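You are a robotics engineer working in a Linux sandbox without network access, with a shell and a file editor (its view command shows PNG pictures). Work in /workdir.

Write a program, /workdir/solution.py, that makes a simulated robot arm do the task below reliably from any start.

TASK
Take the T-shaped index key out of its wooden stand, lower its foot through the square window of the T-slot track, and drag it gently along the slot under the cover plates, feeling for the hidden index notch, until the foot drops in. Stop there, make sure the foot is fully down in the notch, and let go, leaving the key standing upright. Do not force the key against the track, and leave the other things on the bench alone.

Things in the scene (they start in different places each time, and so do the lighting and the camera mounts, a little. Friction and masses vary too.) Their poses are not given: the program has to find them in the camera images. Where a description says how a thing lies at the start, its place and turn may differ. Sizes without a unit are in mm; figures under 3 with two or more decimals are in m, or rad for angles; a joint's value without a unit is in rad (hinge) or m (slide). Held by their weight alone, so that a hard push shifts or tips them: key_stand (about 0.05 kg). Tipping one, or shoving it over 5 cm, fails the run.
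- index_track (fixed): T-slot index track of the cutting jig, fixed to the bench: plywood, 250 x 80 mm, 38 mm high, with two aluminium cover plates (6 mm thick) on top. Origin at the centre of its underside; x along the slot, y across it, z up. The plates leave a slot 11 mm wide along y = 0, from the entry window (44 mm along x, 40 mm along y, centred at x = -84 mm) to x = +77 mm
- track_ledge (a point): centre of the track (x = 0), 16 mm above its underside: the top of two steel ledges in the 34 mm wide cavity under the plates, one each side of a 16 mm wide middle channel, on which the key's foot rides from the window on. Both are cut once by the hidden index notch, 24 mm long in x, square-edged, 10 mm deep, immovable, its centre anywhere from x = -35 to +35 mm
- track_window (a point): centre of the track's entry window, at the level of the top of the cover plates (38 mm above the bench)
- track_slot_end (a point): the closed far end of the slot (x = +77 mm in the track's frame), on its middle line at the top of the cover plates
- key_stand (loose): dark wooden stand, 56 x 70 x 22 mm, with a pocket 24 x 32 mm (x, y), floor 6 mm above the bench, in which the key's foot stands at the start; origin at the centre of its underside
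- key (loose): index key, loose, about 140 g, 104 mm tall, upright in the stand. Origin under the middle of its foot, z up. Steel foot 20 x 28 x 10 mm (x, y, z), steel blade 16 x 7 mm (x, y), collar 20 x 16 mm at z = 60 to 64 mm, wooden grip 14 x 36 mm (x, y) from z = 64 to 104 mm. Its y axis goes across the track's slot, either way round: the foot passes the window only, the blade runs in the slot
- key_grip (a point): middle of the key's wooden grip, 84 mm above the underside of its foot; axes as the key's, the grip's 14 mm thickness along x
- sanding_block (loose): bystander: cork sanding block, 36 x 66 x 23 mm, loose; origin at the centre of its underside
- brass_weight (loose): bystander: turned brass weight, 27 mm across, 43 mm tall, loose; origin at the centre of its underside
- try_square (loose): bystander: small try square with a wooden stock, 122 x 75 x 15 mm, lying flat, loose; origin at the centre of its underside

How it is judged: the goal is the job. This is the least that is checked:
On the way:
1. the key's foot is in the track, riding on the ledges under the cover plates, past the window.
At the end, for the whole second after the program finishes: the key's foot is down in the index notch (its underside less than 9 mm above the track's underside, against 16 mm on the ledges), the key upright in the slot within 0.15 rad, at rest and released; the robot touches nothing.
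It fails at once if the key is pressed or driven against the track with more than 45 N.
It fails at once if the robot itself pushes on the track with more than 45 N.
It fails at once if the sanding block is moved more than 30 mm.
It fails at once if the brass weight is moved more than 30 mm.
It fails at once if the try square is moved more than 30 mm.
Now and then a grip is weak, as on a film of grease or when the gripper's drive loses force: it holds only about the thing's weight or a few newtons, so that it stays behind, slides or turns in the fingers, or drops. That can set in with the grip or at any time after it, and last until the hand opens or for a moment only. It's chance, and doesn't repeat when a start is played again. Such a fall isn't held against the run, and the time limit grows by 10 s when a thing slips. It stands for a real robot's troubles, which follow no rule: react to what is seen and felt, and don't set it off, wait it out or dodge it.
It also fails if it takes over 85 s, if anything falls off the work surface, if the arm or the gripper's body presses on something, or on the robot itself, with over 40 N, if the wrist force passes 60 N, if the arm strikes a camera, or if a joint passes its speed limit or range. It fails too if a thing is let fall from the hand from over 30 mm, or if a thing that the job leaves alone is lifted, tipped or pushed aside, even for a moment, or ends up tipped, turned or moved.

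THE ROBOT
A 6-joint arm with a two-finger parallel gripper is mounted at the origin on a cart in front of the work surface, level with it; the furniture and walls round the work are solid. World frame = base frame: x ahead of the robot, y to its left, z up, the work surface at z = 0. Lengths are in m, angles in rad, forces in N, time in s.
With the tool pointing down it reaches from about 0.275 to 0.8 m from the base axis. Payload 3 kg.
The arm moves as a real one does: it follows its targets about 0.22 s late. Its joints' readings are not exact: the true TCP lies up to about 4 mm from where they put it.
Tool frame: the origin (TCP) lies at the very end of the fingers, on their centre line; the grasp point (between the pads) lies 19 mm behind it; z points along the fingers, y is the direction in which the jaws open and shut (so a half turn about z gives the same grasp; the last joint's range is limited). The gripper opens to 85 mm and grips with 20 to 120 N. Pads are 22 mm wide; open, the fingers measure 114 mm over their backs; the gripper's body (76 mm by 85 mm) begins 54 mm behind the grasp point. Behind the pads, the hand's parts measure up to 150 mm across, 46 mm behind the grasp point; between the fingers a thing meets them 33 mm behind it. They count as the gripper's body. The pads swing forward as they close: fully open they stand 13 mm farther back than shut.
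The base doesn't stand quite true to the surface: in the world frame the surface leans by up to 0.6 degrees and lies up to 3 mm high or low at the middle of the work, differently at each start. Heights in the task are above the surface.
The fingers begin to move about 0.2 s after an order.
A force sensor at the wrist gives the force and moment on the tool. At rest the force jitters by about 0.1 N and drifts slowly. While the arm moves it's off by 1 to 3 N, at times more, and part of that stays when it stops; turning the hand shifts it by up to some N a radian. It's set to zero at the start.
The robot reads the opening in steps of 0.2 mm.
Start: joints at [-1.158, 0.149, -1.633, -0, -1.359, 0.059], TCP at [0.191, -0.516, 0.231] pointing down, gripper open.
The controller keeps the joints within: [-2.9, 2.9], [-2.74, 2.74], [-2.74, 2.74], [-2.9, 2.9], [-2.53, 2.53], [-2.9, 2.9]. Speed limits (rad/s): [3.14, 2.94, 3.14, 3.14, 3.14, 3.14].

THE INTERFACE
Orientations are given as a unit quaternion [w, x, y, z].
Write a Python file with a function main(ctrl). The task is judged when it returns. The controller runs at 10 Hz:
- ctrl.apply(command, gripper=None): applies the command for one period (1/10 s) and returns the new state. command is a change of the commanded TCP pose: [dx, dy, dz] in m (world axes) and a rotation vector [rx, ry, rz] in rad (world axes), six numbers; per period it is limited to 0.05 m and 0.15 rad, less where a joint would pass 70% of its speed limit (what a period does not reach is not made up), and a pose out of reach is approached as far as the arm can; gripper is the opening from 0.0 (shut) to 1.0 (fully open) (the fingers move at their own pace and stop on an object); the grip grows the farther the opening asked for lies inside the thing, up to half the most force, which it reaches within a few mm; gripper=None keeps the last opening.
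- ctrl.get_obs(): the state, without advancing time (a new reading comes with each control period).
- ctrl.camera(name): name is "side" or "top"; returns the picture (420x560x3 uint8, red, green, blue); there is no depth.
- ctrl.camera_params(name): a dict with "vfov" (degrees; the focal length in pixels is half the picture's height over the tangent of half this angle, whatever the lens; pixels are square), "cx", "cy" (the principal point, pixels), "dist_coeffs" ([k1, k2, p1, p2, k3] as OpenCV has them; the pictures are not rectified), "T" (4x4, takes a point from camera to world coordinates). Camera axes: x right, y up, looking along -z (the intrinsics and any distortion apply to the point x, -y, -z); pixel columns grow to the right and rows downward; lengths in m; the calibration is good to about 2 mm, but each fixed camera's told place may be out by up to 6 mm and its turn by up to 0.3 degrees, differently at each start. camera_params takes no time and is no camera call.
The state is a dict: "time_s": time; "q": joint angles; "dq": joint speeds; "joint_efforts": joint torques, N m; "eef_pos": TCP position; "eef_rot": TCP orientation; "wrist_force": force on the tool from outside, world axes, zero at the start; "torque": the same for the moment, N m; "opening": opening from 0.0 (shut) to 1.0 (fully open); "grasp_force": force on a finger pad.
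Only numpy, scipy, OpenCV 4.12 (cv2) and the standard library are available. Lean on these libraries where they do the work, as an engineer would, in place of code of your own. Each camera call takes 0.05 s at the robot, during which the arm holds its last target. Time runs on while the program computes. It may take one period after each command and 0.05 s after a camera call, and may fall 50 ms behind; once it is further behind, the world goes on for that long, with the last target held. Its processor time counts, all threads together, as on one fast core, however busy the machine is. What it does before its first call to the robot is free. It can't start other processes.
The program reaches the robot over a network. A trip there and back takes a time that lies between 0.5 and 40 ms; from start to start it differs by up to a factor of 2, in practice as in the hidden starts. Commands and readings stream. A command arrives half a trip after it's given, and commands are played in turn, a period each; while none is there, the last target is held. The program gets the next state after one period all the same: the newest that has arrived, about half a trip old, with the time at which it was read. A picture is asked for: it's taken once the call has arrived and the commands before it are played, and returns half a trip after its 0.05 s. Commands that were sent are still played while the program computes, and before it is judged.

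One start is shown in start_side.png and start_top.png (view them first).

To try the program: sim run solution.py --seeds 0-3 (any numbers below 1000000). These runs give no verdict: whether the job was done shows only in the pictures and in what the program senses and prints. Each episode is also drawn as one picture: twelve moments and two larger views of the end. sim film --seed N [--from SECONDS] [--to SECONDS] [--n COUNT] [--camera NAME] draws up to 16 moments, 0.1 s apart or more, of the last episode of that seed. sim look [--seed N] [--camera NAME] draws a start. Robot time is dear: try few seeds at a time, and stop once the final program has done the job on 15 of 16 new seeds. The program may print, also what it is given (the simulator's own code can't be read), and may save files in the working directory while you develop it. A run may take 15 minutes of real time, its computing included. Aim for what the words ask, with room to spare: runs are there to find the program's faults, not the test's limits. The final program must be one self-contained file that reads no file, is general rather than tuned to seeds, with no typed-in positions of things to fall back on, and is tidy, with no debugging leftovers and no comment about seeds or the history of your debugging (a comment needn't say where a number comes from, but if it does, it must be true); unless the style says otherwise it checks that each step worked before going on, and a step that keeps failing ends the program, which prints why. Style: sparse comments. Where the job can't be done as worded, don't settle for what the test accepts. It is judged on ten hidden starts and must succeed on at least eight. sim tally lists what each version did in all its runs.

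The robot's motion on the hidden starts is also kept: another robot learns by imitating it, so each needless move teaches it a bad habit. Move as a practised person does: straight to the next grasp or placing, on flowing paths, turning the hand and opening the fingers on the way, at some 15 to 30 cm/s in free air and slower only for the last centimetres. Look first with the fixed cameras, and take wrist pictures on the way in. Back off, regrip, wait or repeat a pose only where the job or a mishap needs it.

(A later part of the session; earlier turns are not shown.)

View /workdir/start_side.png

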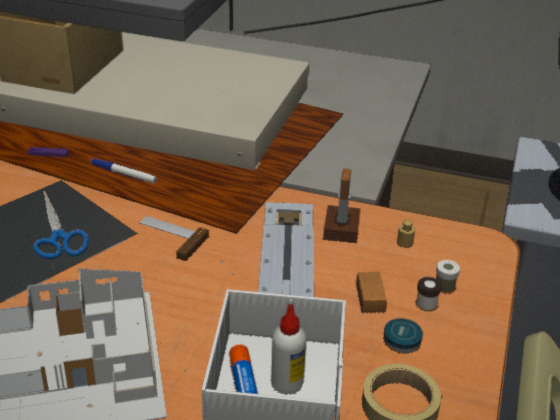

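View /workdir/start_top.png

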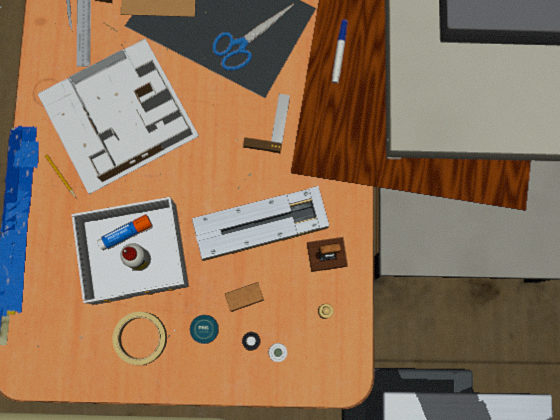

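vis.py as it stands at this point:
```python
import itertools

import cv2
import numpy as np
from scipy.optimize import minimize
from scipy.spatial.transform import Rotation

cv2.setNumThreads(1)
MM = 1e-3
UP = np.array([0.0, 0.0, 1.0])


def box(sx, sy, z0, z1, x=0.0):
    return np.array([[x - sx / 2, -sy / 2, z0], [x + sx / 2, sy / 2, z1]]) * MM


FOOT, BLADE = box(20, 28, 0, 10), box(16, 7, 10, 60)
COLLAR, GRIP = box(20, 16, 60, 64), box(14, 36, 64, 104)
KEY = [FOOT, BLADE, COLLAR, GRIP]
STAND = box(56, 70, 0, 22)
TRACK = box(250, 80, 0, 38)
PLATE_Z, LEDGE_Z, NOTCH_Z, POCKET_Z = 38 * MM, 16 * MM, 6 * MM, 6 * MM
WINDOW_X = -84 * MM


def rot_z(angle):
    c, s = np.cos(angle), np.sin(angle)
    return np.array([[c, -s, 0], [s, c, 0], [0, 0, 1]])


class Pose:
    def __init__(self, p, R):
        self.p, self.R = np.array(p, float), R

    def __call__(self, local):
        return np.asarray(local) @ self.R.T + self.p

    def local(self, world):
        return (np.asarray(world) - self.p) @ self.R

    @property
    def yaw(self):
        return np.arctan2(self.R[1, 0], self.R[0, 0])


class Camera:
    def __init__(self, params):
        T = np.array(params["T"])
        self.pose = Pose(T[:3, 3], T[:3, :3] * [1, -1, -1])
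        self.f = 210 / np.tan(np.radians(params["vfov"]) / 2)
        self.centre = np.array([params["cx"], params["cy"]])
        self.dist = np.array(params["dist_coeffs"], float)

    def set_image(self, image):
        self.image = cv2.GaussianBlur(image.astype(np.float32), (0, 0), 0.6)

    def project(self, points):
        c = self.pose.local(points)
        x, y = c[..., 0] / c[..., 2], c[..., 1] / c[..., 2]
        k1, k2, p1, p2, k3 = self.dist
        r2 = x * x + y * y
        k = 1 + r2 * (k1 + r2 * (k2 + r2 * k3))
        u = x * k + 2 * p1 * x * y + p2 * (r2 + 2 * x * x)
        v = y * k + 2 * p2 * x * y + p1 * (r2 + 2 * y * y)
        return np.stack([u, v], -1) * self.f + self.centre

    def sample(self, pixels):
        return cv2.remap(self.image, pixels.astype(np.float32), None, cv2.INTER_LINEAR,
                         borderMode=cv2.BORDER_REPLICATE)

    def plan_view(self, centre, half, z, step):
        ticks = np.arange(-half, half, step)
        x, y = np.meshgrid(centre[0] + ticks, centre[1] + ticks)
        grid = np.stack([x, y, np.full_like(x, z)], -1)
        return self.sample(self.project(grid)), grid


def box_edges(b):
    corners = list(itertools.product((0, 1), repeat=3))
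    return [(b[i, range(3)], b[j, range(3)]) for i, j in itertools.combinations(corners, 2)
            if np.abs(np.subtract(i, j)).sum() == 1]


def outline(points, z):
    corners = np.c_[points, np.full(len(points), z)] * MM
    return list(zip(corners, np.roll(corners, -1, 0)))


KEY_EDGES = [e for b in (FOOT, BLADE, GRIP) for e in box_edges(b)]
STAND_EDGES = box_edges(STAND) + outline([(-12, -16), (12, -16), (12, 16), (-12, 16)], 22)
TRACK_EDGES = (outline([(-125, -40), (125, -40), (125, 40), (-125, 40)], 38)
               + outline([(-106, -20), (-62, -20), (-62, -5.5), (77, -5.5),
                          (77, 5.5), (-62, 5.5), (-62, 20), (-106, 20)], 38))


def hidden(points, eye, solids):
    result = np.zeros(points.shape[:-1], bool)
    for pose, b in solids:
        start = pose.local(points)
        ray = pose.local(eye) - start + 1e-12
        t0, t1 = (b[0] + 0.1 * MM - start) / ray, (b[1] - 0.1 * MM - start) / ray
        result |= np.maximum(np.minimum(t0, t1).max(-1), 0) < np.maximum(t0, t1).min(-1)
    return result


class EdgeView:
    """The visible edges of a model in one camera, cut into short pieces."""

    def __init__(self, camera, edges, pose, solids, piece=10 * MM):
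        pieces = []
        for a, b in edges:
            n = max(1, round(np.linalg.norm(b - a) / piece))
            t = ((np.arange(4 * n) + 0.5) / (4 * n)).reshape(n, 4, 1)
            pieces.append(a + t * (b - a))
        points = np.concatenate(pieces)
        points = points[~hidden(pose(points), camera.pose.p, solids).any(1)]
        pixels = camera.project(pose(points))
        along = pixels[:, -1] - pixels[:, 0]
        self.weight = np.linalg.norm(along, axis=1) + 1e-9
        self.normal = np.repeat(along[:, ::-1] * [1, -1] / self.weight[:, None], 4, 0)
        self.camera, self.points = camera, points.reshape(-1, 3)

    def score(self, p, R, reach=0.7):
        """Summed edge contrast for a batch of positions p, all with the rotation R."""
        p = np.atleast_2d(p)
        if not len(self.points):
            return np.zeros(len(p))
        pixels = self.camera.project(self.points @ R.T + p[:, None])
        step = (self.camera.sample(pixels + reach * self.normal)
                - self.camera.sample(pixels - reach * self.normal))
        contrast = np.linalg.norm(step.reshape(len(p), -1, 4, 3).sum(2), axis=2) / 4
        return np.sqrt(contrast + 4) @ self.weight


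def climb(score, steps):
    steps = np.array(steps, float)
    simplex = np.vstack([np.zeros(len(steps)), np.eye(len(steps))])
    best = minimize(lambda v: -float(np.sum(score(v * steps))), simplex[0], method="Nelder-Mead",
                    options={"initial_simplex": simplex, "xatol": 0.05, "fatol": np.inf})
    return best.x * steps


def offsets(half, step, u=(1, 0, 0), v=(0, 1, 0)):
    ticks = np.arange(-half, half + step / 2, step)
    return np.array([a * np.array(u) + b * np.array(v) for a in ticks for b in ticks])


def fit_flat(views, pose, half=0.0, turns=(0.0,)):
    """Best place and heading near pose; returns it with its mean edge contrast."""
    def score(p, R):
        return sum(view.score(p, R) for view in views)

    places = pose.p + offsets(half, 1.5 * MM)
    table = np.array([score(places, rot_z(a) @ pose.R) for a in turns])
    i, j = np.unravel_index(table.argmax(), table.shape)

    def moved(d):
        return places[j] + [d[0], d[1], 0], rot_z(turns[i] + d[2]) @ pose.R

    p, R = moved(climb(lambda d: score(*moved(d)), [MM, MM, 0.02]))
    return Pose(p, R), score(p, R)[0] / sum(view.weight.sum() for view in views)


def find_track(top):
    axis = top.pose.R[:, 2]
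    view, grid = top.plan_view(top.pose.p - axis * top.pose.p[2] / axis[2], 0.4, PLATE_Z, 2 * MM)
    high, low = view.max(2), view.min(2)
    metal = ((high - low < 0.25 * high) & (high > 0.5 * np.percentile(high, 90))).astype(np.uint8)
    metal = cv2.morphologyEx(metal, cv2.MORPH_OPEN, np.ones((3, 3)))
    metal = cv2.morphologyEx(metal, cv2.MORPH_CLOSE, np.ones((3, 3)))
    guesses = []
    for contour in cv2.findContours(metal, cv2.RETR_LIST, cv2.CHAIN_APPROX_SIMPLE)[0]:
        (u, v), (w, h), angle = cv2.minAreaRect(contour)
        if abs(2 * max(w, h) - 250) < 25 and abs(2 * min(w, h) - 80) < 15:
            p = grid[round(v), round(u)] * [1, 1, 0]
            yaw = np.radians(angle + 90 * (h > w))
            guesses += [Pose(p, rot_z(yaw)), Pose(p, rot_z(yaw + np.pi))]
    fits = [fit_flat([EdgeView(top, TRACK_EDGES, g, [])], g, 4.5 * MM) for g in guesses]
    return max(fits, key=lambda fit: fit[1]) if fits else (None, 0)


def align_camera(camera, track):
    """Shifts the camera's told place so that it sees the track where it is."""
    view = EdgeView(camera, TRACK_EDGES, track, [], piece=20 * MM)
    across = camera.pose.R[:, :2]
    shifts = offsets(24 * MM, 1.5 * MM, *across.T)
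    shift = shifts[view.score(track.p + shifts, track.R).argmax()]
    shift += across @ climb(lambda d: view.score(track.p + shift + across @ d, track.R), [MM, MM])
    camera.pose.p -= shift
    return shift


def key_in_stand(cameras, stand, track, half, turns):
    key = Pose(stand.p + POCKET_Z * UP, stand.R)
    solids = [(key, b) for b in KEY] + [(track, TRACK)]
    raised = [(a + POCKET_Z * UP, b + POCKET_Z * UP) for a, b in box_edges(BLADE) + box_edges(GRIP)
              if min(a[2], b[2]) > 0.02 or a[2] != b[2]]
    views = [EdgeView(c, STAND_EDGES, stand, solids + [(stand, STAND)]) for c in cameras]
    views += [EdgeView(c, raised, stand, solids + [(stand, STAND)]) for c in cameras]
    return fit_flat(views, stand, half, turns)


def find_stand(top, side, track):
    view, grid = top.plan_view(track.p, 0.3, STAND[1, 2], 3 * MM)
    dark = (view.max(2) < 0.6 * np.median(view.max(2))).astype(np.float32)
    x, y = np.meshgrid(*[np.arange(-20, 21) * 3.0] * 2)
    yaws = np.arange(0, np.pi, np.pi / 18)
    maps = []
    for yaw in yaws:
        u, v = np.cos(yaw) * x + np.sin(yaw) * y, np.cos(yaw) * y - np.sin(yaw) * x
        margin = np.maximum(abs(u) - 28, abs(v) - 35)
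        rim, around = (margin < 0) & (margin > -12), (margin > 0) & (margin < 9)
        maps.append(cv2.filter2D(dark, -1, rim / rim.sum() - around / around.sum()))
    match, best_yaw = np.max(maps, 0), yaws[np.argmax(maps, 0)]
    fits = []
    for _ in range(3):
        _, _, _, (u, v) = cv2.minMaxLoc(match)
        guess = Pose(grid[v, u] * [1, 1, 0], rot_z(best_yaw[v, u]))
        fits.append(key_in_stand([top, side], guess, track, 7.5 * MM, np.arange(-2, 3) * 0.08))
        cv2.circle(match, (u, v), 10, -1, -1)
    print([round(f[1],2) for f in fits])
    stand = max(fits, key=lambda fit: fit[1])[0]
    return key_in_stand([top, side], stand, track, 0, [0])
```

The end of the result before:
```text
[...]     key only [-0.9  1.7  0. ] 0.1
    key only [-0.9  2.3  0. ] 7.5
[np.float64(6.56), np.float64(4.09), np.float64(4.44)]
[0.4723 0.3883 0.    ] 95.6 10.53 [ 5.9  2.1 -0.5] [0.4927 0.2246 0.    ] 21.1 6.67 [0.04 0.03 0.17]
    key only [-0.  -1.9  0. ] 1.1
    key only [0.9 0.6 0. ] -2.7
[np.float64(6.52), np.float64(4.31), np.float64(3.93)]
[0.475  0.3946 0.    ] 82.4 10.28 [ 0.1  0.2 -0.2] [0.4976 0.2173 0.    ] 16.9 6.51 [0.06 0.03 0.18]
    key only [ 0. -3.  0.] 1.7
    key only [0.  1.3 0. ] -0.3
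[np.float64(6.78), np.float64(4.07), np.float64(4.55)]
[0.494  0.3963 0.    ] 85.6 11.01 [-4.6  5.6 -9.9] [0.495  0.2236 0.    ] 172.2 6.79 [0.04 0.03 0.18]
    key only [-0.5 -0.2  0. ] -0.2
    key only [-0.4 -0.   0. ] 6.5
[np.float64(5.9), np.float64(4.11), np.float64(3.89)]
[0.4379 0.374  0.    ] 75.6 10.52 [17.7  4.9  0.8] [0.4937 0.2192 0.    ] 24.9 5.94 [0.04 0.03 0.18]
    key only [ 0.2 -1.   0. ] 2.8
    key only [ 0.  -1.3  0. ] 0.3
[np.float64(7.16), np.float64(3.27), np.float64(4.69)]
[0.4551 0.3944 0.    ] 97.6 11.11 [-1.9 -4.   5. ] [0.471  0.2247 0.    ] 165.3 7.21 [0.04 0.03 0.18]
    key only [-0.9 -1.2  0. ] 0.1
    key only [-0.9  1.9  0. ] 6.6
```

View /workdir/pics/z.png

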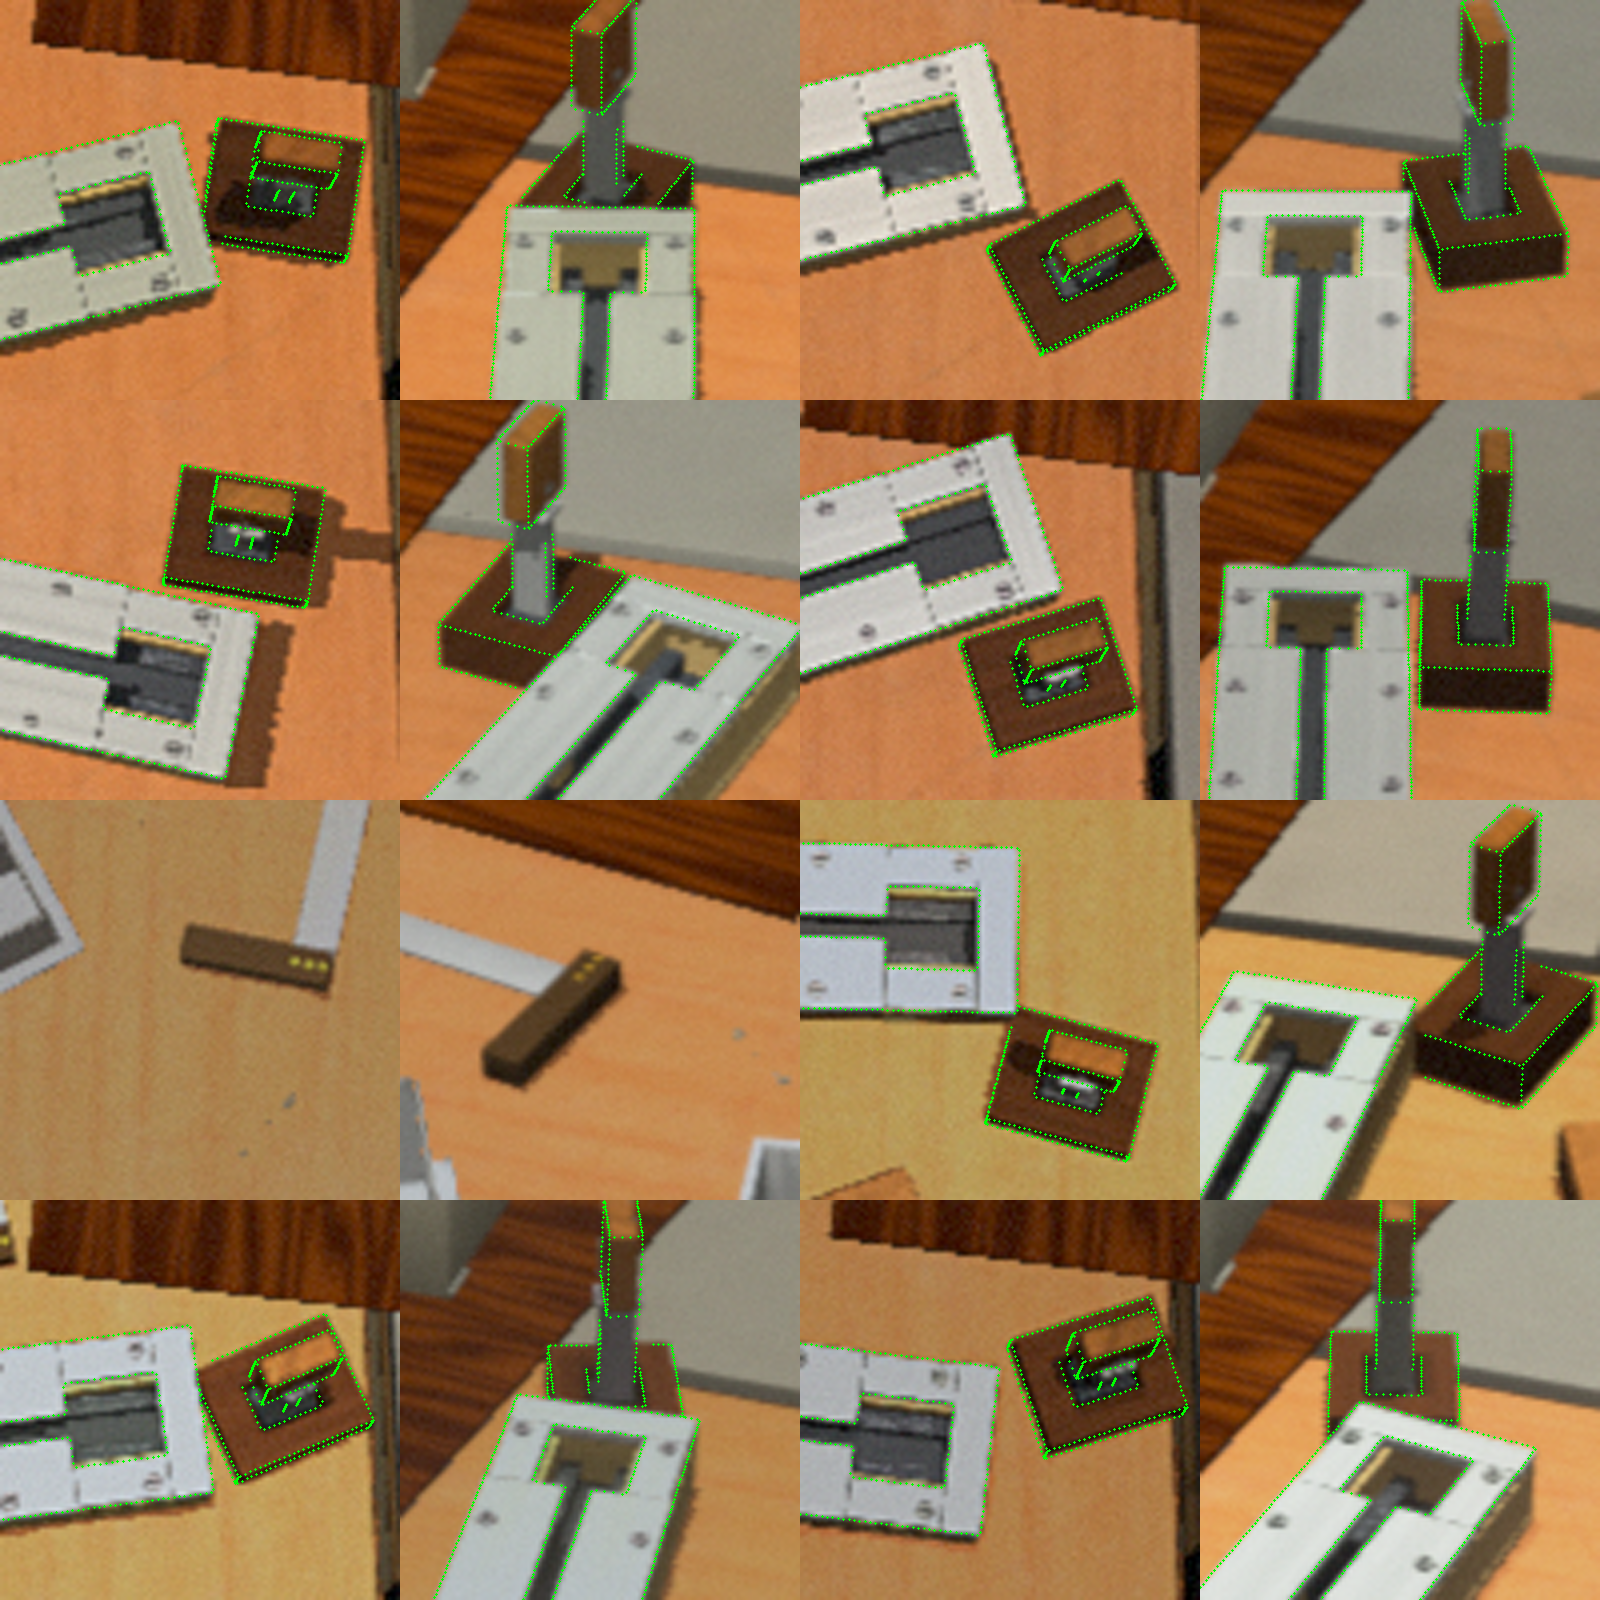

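```bash
cd /workdir; python3 - <<'E'
s=open('vis.py').read()
s=s.replace("dark = (view.max(2) < 0.6 * np.median(view.max(2))).astype(np.float32)","red = view[..., 0]\n    dark = np.clip(1 - red / np.percentile(red, 70), 0, 0.5) * (view[..., 2] < 0.75 * red)")
s=s.replace("    print([round(f[1],2) for f in fits])\n","")
open('vis.py','w').write(s)
E
OMP_NUM_THREADS=1 python3 tv.py | grep -v only
cat vis.py > e1.py; cat >> e1.py <<'E'
import pickle,time
def hand_R(psi): return rot_z(psi)@np.diag([1,-1,-1.])
def main(ctrl):
    top,side=Camera(ctrl.camera_params('top')),Camera(ctrl.camera_params('side'))
    rec={'cp':{n:ctrl.camera_params(n) for n in('top','side')},'shots':[],'log':[]}
    def shot(tag):
        rec['shots'].append((tag,ctrl.camera('top'),ctrl.camera('side'),ctrl.get_obs()))
    shot('start');top.set_image(rec['shots'][0][1]);side.set_image(rec['shots'][0][2])
    tr,q=find_track(top);align_camera(side,tr);st,_=find_stand(top,side,tr)
    o=ctrl.get_obs();R=Rotation.from_quat(o['eef_rot'],scalar_first=True).as_matrix()
    S={'p':o['eef_pos'].copy(),'psi':np.arctan2(R[1,0],R[0,0])}
    def step(p,psi,g=None):
        o=ctrl.apply([*(p-S['p']),0,0,psi-S['psi']],g);S['p']=p;S['psi']=psi;rec['log'].append((p,psi,o));return o
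    def go(p,psi,T,g=None,w=4):
        p0,s0=S['p'],S['psi'];n=round(T*10)
        for i in range(1,n+1):
            u=i/n;u=u*u*(3-2*u);step(p0+u*(p-p0),s0+u*(psi-s0),g)
        for i in range(w): step(p,psi,g)
    k=(st.yaw+np.pi/2)%np.pi-np.pi/2;psi=k-np.pi/2
    go(st.p+[-.06,-.2,.2],psi,2.8,.55);shot('far')
    go(st.p+[0,0,.135],psi,1.2);shot('pre')
    go(st.p+[0,0,.080],psi,.8);shot('at')
    go(S['p'],psi,.1,0,w=10);shot('closed')
    go(st.p+[0,0,.125],psi,.8);shot('lift')
    go(tr([WINDOW_X,0,.125]),tr.yaw-np.pi/2,1.6);shot('over')
    rec['tr']=(tr.p,tr.R);rec['st']=(st.p,st.R)
    for i in range(80):
        o=step(S['p']-[0,0,.0007],S['psi'])
        if i==3:f0=o['wrist_force']
        if i>3 and o['wrist_force'][2]-f0[2]>5:break
    go(S['p'],S['psi'],.1,w=8);shot('down')
    pickle.dump(rec,open(f'data/e{time.time_ns()}.pkl','wb'))
E
sim run e1.py --seeds 0-1
```

```text
[0.4486 0.3951 0.    ] 103.1 9.96 [ 1.2 -2.8  4.5] [0.4865 0.2325 0.    ] 170.2 6.51 [0.07 0.04 0.17]
[0.4616 0.3977 0.    ] 104.0 11.44 [-6.2  2.7 -6.7] [0.4273 0.2392 0.    ] 26.8 6.88 [0.04 0.03 0.17]
[0.4275 0.3813 0.    ] 75.9 10.61 [ 2.9  6.  -7.3] [0.4783 0.2545 0.    ] 168.6 7.04 [0.04 0.03 0.17]
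[0.4793 0.3458 0.    ] 107.1 11.09 [ 1.   0.5 -0.3] [0.4399 0.2212 0.    ] 15.9 7.63 [0.04 0.03 0.17]
[0.4555 0.3919 0.    ] 102.5 9.51 [ 0.3  0.3 -0.3] [0.4075 0.259  0.    ] 22.5 6.85 [0.04 0.03 0.17]
[0.4729 0.3952 0.    ] 87.4 10.52 [ 1.8  1.6 -1.6] [0.3964 0.2459 0.    ] 163.6 7.21 [0.04 0.03 0.17]
[0.4723 0.3883 0.    ] 95.6 10.53 [ 5.9  2.1 -0.5] [0.4927 0.2246 0.    ] 21.1 6.67 [0.04 0.03 0.16]
[0.475  0.3946 0.    ] 82.4 10.28 [ 0.1  0.2 -0.2] [0.4976 0.2173 0.    ] 16.9 6.51 [0.05 0.03 0.17]
[0.494  0.3963 0.    ] 85.6 11.01 [-4.6  5.6 -9.9] [0.495  0.2237 0.    ] 172.4 6.79 [0.04 0.03 0.18]
[0.4379 0.374  0.    ] 75.6 10.52 [17.7  4.9  0.8] [0.4937 0.2191 0.    ] 25.0 5.93 [0.04 0.03 0.18]
[0.4551 0.3944 0.    ] 97.6 11.11 [-1.9 -4.   5. ] [0.471  0.2245 0.    ] 165.2 7.21 [0.04 0.03 0.17]
seed 0: ran (19.07 s, 0.28 s of it while the program computed)
  peaks (forces smoothed over 0.04 s; joint_speed as a share of its limit): {'wrist_N': 17.32, 'joint_speed': 0.37}
seed 1: ran (16.29 s, 0.24 s of it while the program computed)
  peaks (forces smoothed over 0.04 s; joint_speed as a share of its limit): {'wrist_N': 23.08, 'joint_speed': 0.43}
seed 0 drawn, picture: /workdir/pics/film_14_0.png
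seed 1 drawn, picture: /workdir/pics/film_14_1.png
2 run
```

```bash
cd /workdir; cat > s1.py <<'E'
import pickle,glob,numpy as np,cv2
np.set_printoptions(precision=2,suppress=True,linewidth=170)
for j,f in enumerate(sorted(glob.glob('data/e*.pkl'))):
    r=pickle.load(open(f,'rb'))
    sh=[s for s in r['shots'] if s[0] in('far','pre','closed','over')]
    a=[cv2.resize(s[2][40:260,200:400,::-1],None,fx=2.5,fy=2.5,interpolation=cv2.INTER_CUBIC) for s in sh]
    b=[cv2.resize(s[1][100:360,260:560,::-1],(500,433),interpolation=cv2.INTER_CUBIC) for s in sh]
    cv2.imwrite(f'pics/z{j}.png',np.vstack([np.hstack(a),np.hstack(b)]))
    for i,(p,psi,o) in enumerate(r['log']):
        if (j==0 and i%2==0 and i<130) or i>len(r['log'])-16 or 58<i<76:print(i,round(o['time_s'],2),p*1e3,(o['eef_pos']-p)*1e3,o['wrist_force'],o['torque'],round(o['opening']*85,1),round(o['grasp_force'],1),round(o['q'][5],2))
E
python3 s1.py
```

View /workdir/pics/z0.png

View /workdir/pics/film_14_1.png

```text
0 0.48 [ 191.38 -513.63  230.62] [-0.9  -2.07  0.14] [ 0.02 -0.05 -0.02] [-0.    0.01  0.  ] 85.0 0.0 0.06
2 0.68 [ 198.05 -498.15  229.75] [ -7.48 -16.59   1.95] [-0.04 -0.1  -0.3 ] [-0.03  0.01  0.  ] 76.2 0.0 0.07
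4 0.88 [ 210.39 -469.48  228.15] [-14.03 -30.05   2.24] [-0.56 -0.27 -0.2 ] [-0.01  0.01 -0.  ] 47.8 0.0 0.1
6 1.08 [ 227.38 -430.03  225.93] [-18.58 -42.82   3.13] [-1.19 -0.02  0.59] [-0.01  0.   -0.  ] 46.6 0.0 0.17
8 1.28 [ 247.98 -382.18  223.25] [-22.85 -53.43   3.83] [0.31 0.41 0.51] [-0.02  0.01  0.  ] 46.6 0.0 0.27
10 1.48 [ 271.16 -328.34  220.23] [-25.92 -61.33   4.42] [0.49 0.49 0.65] [-0.01  0.02 -0.01] 46.6 0.0 0.4
12 1.68 [ 295.89 -270.91  217.01] [-27.45 -66.83   4.84] [-0.71  0.08  0.03] [-0.01  0.    0.  ] 46.6 0.0 0.57
14 1.88 [ 321.14 -212.28  213.72] [-27.22 -69.98   5.02] [-0.96  1.13  1.81] [-0.01 -0.   -0.01] 46.6 0.0 0.76
16 2.08 [ 345.87 -154.84  210.5 ] [-26.01 -69.91   5.04] [1.31 1.26 0.1 ] [ 0.01 -0.01 -0.01] 46.6 0.0 0.97
18 2.28 [ 369.05 -101.    207.49] [-25.01 -66.2    4.93] [1.45 0.54 1.44] [ 0.01 -0.01 -0.01] 46.6 0.0 1.19
20 2.48 [389.65 -53.16 204.8 ] [-24.64 -59.37   6.12] [ 0.94  0.23 -0.3 ] [ 0.02  0.   -0.  ] 46.6 0.0 1.39
22 2.68 [406.64 -13.7  202.59] [-24.01 -50.01   3.04] [-0.17 -0.92  0.89] [ 0.01 -0.    0.  ] 46.6 0.0 1.57
24 2.88 [418.98  14.97 200.98] [-19.01 -38.14   2.75] [-0.65  0.81  0.29] [ 0.01 -0.01 -0.01] 46.6 0.0 1.71
26 3.08 [425.65  30.45 200.11] [-13.04 -23.16   1.91] [-0.4   0.09 -0.91] [ 0.02 -0.01 -0.01] 46.6 0.0 1.82
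28 3.28 [426.53  32.5  200.  ] [-5.82 -7.3   1.13] [ 0.19  0.58 -0.39] [ 0.01 -0.01  0.  ] 46.6 0.0 1.87
30 3.48 [426.53  32.5  200.  ] [-1.53 -1.56  0.61] [ 0.1   0.16 -0.1 ] [-0. -0. -0.] 46.6 0.0 1.89
32 3.84 [427.71  36.43 198.72] [-1.33 -4.34  1.8 ] [-0.24  0.11 -0.25] [-0.01 -0.01 -0.01] 46.6 0.0 1.89
34 4.04 [435.9   63.75 189.84] [ -7.58 -26.24   9.19] [-0.46  0.08  0.07] [-0.03  0.01  0.  ] 46.6 0.0 1.91
36 4.24 [449.1  107.73 175.55] [-13.13 -46.6   15.94] [-0.26 -0.8  -0.32] [-0.03  0.01  0.  ] 46.6 0.0 1.96
38 4.44 [463.96 157.27 159.45] [-15.58 -56.3   19.24] [-0.48 -0.74  0.95] [-0.02  0.    0.  ] 46.6 0.0 2.04
40 4.64 [477.15 201.25 145.16] [-14.49 -53.1   18.32] [ 1.42 -0.39  0.28] [ 0.01 -0.    0.  ] 46.6 0.0 2.12
42 4.84 [485.35 228.56 136.28] [-10.02 -36.46  12.66] [ 0.42  0.8  -0.01] [ 0.03 -0.02 -0.  ] 46.6 0.0 2.19
44 5.04 [486.53 232.5  135.  ] [ -3.33 -11.14   3.77] [-0.66  0.66 -0.01] [ 0.03 -0.01 -0.01] 46.6 0.0 2.23
46 5.24 [486.53 232.5  135.  ] [-0.82 -2.14  0.93] [-0.08  0.6  -0.35] [ 0.02  0.01 -0.01] 46.6 0.0 2.24
48 5.6 [486.53 232.5  132.64] [ 0.08 -0.49  3.11] [-0.34  0.03  0.09] [ 0.01 -0.01  0.  ] 46.6 0.0 2.25
50 5.8 [486.53 232.5  117.6 ] [ 1.4   0.39 16.19] [-0.17 -0.14  0.16] [-0.01  0.01 -0.01] 46.6 0.0 2.25
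52 6.0 [486.53 232.5   97.4 ] [ 3.24  1.5  25.19] [-0.94 -0.86  0.83] [-0.01 -0.   -0.01] 46.6 0.0 2.25
54 6.2 [486.53 232.5   82.36] [ 0.81  0.18 19.22] [-0.66  0.75  0.31] [ 0.    0.02 -0.02] 46.6 0.0 2.25
56 6.4 [486.53 232.5   80.  ] [ 0.14 -0.22  6.39] [-0.2   0.73  0.25] [ 0. -0. -0.] 46.6 0.0 2.25
58 6.6 [486.53 232.5   80.  ] [ 0.14 -0.21  1.63] [ 0.04  0.18 -0.18] [-0.    0.    0.01] 46.6 0.0 2.25
59 6.7 [486.53 232.5   80.  ] [ 0.24 -0.17  1.22] [-0.24 -0.17  0.25] [ 0.01 -0.   -0.01] 46.6 0.0 2.25
60 6.95 [486.53 232.5   80.  ] [ 0.14 -0.21  0.76] [-0.08  0.24  0.11] [-0.01  0.01 -0.  ] 46.6 0.0 2.25
61 7.05 [486.53 232.5   80.  ] [ 0.12 -0.22  0.67] [0.16 0.04 0.03] [-0.01 -0.02  0.01] 46.6 0.0 2.25
62 7.15 [486.53 232.5   80.  ] [ 0.11 -0.23  0.63] [0.04 0.15 0.12] [-0.    0.01  0.  ] 37.2 0.0 2.25
63 7.25 [486.53 232.5   80.  ] [ 0.08 -0.23  0.58] [-0.08  0.05  0.07] [-0.   -0.01  0.  ] 22.4 0.0 2.25
64 7.35 [486.53 232.5   80.  ] [ 0.12 -0.23  0.59] [-0.42 -0.49  0.83] [-0.01 -0.02  0.01] 12.9 59.8 2.25
65 7.45 [486.53 232.5   80.  ] [ 0.13 -0.23  0.6 ] [0.21 0.   1.01] [-0.   -0.04  0.  ] 12.9 59.9 2.25
66 7.55 [486.53 232.5   80.  ] [ 0.12 -0.22  0.6 ] [0.12 0.03 1.01] [ 0.   -0.05 -0.01] 12.9 59.9 2.25
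67 7.65 [486.53 232.5   80.  ] [ 0.11 -0.23  0.57] [0.14 0.04 1.  ] [ 0.01 -0.03 -0.  ] 12.9 59.9 2.25
68 7.75 [486.53 232.5   80.  ] [ 0.14 -0.22  0.59] [ 0.1  -0.08  1.1 ] [-0.   -0.04  0.  ] 12.9 59.9 2.25
69 7.85 [486.53 232.5   80.  ] [ 0.12 -0.21  0.58] [0.07 0.09 1.06] [-0.01 -0.03 -0.  ] 12.9 59.9 2.25
70 7.95 [486.53 232.5   80.  ] [ 0.11 -0.23  0.57] [0.12 0.02 1.  ] [ 0.   -0.04  0.  ] 12.9 59.9 2.25
71 8.21 [486.53 232.5   81.93] [ 0.13 -0.22 -1.34] [0.03 0.06 0.98] [-0.01 -0.04 -0.01] 12.9 59.9 2.25
72 8.31 [486.53 232.5   87.03] [ 0.14 -0.23 -6.45] [0.11 0.1  1.14] [ 0.   -0.03 -0.  ] 12.9 59.9 2.25
73 8.41 [486.53 232.5   94.24] [  0.13  -0.22 -13.65] [0.19 0.14 1.01] [ 0.01 -0.04  0.  ] 12.9 59.9 2.25
74 8.51 [486.53 232.5  102.5 ] [ -2.13  -1.48 -21.23] [ 0.19 -0.06 -1.98] [ 0.01 -0.03 -0.  ] 12.9 59.5 2.25
75 8.61 [486.53 232.5  110.76] [ -4.13  -2.56 -24.16] [-0.61  0.65 -2.89] [-0.01  0.02 -0.  ] 12.9 59.5 2.25
76 8.71 [486.53 232.5  117.97] [ -2.35  -1.59 -21.14] [-0.11 -0.24 -1.93] [ 0.01 -0.02 -0.  ] 12.9 59.5 2.25
78 8.91 [486.53 232.5  125.  ] [ -0.17  -0.38 -10.04] [-1.02 -0.3  -2.08] [ 0.01 -0.01  0.  ] 12.9 59.5 2.25
80 9.11 [486.53 232.5  125.  ] [ 0.08 -0.25 -1.61] [-0.19 -0.37 -1.33] [ 0.01  0.02 -0.  ] 12.9 59.5 2.25
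82 9.31 [486.53 232.5  125.  ] [-0.08 -0.31 -0.09] [-0.14  0.17 -1.58] [ 0.01 -0.01  0.  ] 12.9 59.5 2.25
84 9.67 [485.72 235.97 125.  ] [ 0.89 -3.68  0.51] [ 0.32 -0.53 -1.52] [-0.04 -0.01 -0.01] 12.9 59.5 2.24
86 9.87 [483.58 245.12 125.  ] [ 2.4  -9.24  1.48] [ 0.5  -0.26 -1.17] [-0.01  0.    0.  ] 12.9 59.5 2.17
88 10.07 [480.56 258.06 125.  ] [  4.2  -13.76   4.04] [ 1.   -0.17 -1.52] [-0.01  0.02  0.  ] 12.9 59.6 1.98
90 10.27 [477.1 272.9 125. ] [  5.43 -16.2    6.1 ] [ 1.25 -1.06  0.09] [-0.01  0.01  0.01] 12.9 59.6 1.73
92 10.47 [473.64 287.74 125.  ] [  5.5  -16.78   6.01] [ 0.45 -0.4  -1.27] [0.01 0.01 0.  ] 12.9 59.6 1.46
94 10.67 [470.62 300.68 125.  ] [  5.08 -15.08   6.02] [-0.51  0.2  -1.44] [-0.01  0.03 -0.  ] 12.9 59.6 1.19
96 10.87 [468.48 309.83 125.  ] [  4.11 -11.11   6.07] [-1.33  0.65 -1.16] [-0.01  0.01  0.  ] 12.9 59.6 0.92
98 11.07 [467.67 313.3  125.  ] [ 2.57 -4.93  6.02] [-0.99  0.82 -0.7 ] [0.01 0.01 0.01] 12.9 59.6 0.71
100 11.27 [467.67 313.3  125.  ] [ 1.41 -0.33  5.98] [ 0.47  0.61 -1.33] [-0.    0.02  0.02] 12.9 59.6 0.61
102 11.47 [467.67 313.3  125.  ] [0.59 0.04 3.11] [ 0.65  0.45 -1.75] [0.01 0.01 0.02] 12.9 59.6 0.58
104 11.82 [467.67 313.3  123.6 ] [ 0.09 -0.25  2.07] [ 0.26  0.59 -1.47] [0.   0.01 0.02] 12.9 59.6 0.58
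106 12.03 [467.67 313.3  122.2 ] [-0.11 -0.37  2.65] [ 0.57  0.35 -1.44] [-0.    0.    0.01] 12.9 59.6 0.58
108 12.22 [467.67 313.3  120.8 ] [-0.27 -0.49  3.18] [ 0.02  0.58 -1.04] [-0.02  0.02  0.01] 12.9 59.6 0.58
110 12.43 [467.67 313.3  119.4 ] [1.02 0.5  3.7 ] [ 0.11  0.44 -1.09] [-0.01  0.01  0.01] 12.9 59.6 0.58
112 12.62 [467.67 313.3  118.  ] [1.56 0.89 4.  ] [ 0.24  0.8  -1.02] [ 0.01 -0.    0.01] 12.9 59.6 0.58
114 12.82 [467.67 313.3  116.6 ] [0.38 0.   2.59] [ 0.09  0.73 -1.27] [0.   0.01 0.02] 12.9 59.6 0.58
116 13.03 [467.67 313.3  115.2 ] [ 0.2  -0.14  2.36] [ 0.04  0.64 -1.16] [ 0. -0.  0.] 12.9 59.6 0.58
118 13.22 [467.67 313.3  113.8 ] [ 0.1  -0.21  2.24] [ 0.4   0.58 -1.24] [-0.    0.    0.01] 12.9 59.6 0.58
120 13.43 [467.67 313.3  112.4 ] [ 0.08 -0.23  2.19] [ 0.38  0.54 -1.4 ] [0.   0.02 0.02] 12.9 59.6 0.58
121 13.53 [467.67 313.3  111.7 ] [ 0.07 -0.24  2.19] [ 0.35  0.74 -1.5 ] [0.01 0.01 0.03] 12.9 59.6 0.58
122 13.62 [467.67 313.3  111.  ] [ 0.07 -0.24  2.17] [ 0.46  0.66 -1.31] [-0.    0.03  0.02] 12.9 59.6 0.58
123 13.72 [467.67 313.3  110.3 ] [ 0.05 -0.23  2.18] [ 0.27  0.74 -1.57] [-0.    0.    0.01] 12.9 59.6 0.58
124 13.82 [467.67 313.3  109.6 ] [ 0.12 -0.2   2.36] [-0.4   0.35  2.74] [-0.07  0.16  0.02] 12.9 60.1 0.58
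125 13.93 [467.67 313.3  108.9 ] [ 0.25 -0.1   2.89] [-1.71 -0.13  7.53] [-0.21  0.37  0.01] 12.9 60.8 0.58
126 14.03 [467.67 313.3  108.9 ] [0.44 0.05 2.76] [-2.67 -0.85 13.07] [-0.26  0.56  0.01] 12.9 61.6 0.58
127 14.12 [467.67 313.3  108.9 ] [0.51 0.06 2.7 ] [-3.35 -1.06 15.65] [-0.36  0.68  0.02] 12.9 62.1 0.58
128 14.22 [467.67 313.3  108.9 ] [0.52 0.11 2.66] [-3.79 -1.31 16.73] [-0.4   0.76 -0.  ] 12.9 62.3 0.58
129 14.32 [467.67 313.3  108.9 ] [0.54 0.09 2.65] [-3.93 -1.37 17.14] [-0.43  0.78  0.  ] 12.9 62.4 0.58
130 14.43 [467.67 313.3  108.9 ] [0.56 0.11 2.66] [-3.93 -1.5  17.2 ] [-0.43  0.8   0.02] 12.9 62.4 0.58
131 14.53 [467.67 313.3  108.9 ] [0.73 0.26 2.69] [-4.08 -0.81 20.48] [-0.28  0.7   0.02] 12.9 62.6 0.58
132 14.62 [467.67 313.3  108.9 ] [0.76 0.31 2.71] [-3.82 -0.45 22.34] [-0.15  0.63  0.02] 12.9 63.1 0.58
133 14.72 [467.67 313.3  108.9 ] [0.8  0.31 2.72] [-3.86 -0.44 22.61] [-0.15  0.63  0.01] 12.9 63.1 0.58
134 14.82 [467.67 313.3  108.9 ] [0.77 0.31 2.72] [-3.84 -0.57 22.75] [-0.13  0.63  0.02] 12.9 63.1 0.58
59 6.68 [427.34 239.25  80.  ] [ 0.24 -0.13  1.17] [0.07 0.13 0.09] [0.02 0.01 0.  ] 46.6 0.0 1.68
60 6.92 [427.34 239.25  80.  ] [ 0.17 -0.18  0.76] [-0.43  0.23  0.06] [0.   0.01 0.01] 46.6 0.0 1.68
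61 7.02 [427.34 239.25  80.  ] [ 0.11 -0.21  0.64] [-0.34  0.25  0.01] [0.01 0.01 0.  ] 46.6 0.0 1.68
62 7.12 [427.34 239.25  80.  ] [ 0.09 -0.22  0.59] [-0.3   0.26 -0.06] [0.   0.01 0.  ] 36.0 0.0 1.68
63 7.22 [427.34 239.25  80.  ] [ 0.07 -0.24  0.56] [-0.45  0.21  0.12] [-0.02  0.08  0.01] 21.0 0.2 1.68
64 7.32 [427.34 239.25  80.  ] [ 0.18 -0.18  0.58] [-0.09 -0.45  2.08] [-0.05  0.01  0.01] 13.2 59.0 1.68
65 7.42 [427.34 239.25  80.  ] [ 0.19 -0.16  0.6 ] [-0.41 -0.33  2.77] [-0.08  0.02 -0.01] 13.2 59.2 1.68
66 7.52 [427.34 239.25  80.  ] [ 0.15 -0.18  0.56] [-0.26 -0.42  2.85] [-0.07  0.02  0.01] 13.2 59.2 1.68
67 7.62 [427.34 239.25  80.  ] [ 0.18 -0.16  0.58] [-0.31 -0.35  2.95] [-0.06  0.01 -0.  ] 13.2 59.2 1.68
68 7.72 [427.34 239.25  80.  ] [ 0.18 -0.18  0.57] [-0.16 -0.34  2.88] [-0.06  0.01  0.01] 13.2 59.2 1.68
69 7.82 [427.34 239.25  80.  ] [ 0.15 -0.18  0.55] [-0.27 -0.27  2.88] [-0.07  0.02  0.01] 13.2 59.2 1.68
70 7.92 [427.34 239.25  80.  ] [ 0.19 -0.18  0.58] [-0.31 -0.22  2.86] [-0.05  0.02  0.  ] 13.2 59.2 1.68
71 8.16 [427.34 239.25  81.93] [ 0.2  -0.16 -1.35] [-0.25 -0.4   2.88] [-0.07 -0.   -0.  ] 13.2 59.2 1.68
72 8.26 [427.34 239.25  87.03] [ 0.18 -0.18 -6.45] [-0.1  -0.35  2.93] [-0.08  0.01 -0.01] 13.2 59.2 1.68
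73 8.36 [427.34 239.25  94.24] [  0.1   -0.22 -13.66] [1.01 0.07 1.77] [ 0.12 -0.26  0.01] 13.2 59.0 1.68
74 8.46 [427.34 239.25 102.5 ] [ -2.58  -1.93 -20.7 ] [ 0.02  0.39 -2.31] [ 0.03 -0.07  0.  ] 13.2 58.4 1.68
75 8.56 [427.34 239.25 110.76] [ -3.92  -2.83 -22.86] [-0.51 -0.7  -2.4 ] [-0.01  0.03  0.01] 13.2 58.4 1.68
149 16.23 [481.96 316.19  92.1 ] [ 0.05 -0.23  2.09] [-0.88 -0.37 -1.8 ] [-0.01  0.01  0.01] 13.2 58.4 0.39
150 16.33 [481.96 316.19  91.4 ] [ 0.06 -0.2   2.11] [-0.98 -0.42 -1.5 ] [-0.    0.03 -0.  ] 13.2 58.4 0.39
151 16.43 [481.96 316.19  90.7 ] [ 0.04 -0.22  2.09] [-1.29 -0.82 -1.57] [-0.01  0.02  0.01] 13.2 58.4 0.39
152 16.53 [481.96 316.19  90.  ] [ 0.07 -0.2   2.12] [-1.   -0.26 -1.53] [-0.01  0.01  0.02] 13.2 58.4 0.39
153 16.63 [481.96 316.19  89.3 ] [ 0.04 -0.22  2.1 ] [-0.86 -0.3  -1.74] [-0.02  0.02  0.01] 13.2 58.4 0.39
154 16.73 [481.96 316.19  88.6 ] [ 0.12 -0.2   2.47] [-1.9  -1.41  7.9 ] [-0.26  0.22  0.01] 13.2 59.6 0.39
155 16.83 [481.96 316.19  88.6 ] [ 0.11 -0.24  2.41] [-2.31 -1.89 11.74] [-0.31  0.3   0.02] 13.2 60.2 0.39
156 16.93 [481.96 316.19  88.6 ] [ 0.41 -0.01  2.42] [-2.76 -2.52 14.86] [-0.39  0.51  0.02] 13.2 60.8 0.39
157 17.03 [481.96 316.19  88.6 ] [0.44 0.01 2.41] [-3.16 -2.72 16.17] [-0.44  0.56  0.02] 13.2 60.9 0.39
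158 17.13 [481.96 316.19  88.6 ] [0.43 0.04 2.4 ] [-3.27 -2.82 16.65] [-0.48  0.6   0.01] 13.2 60.9 0.39
159 17.23 [481.96 316.19  88.6 ] [0.44 0.01 2.37] [-3.38 -3.02 16.92] [-0.51  0.59  0.01] 13.2 61.0 0.39
160 17.33 [481.96 316.19  88.6 ] [0.46 0.   2.39] [-3.38 -2.89 16.86] [-0.52  0.62  0.02] 13.2 61.0 0.39
161 17.43 [481.96 316.19  88.6 ] [0.46 0.03 2.39] [-3.34 -2.97 16.85] [-0.51  0.6   0.03] 13.2 61.0 0.39
162 17.53 [481.96 316.19  88.6 ] [0.44 0.03 2.4 ] [-3.34 -2.94 16.79] [-0.51  0.6   0.01] 13.2 61.0 0.39
163 17.63 [481.96 316.19  88.6 ] [0.46 0.03 2.4 ] [-3.34 -2.9  16.86] [-0.51  0.61  0.02] 13.2 61.0 0.39
```

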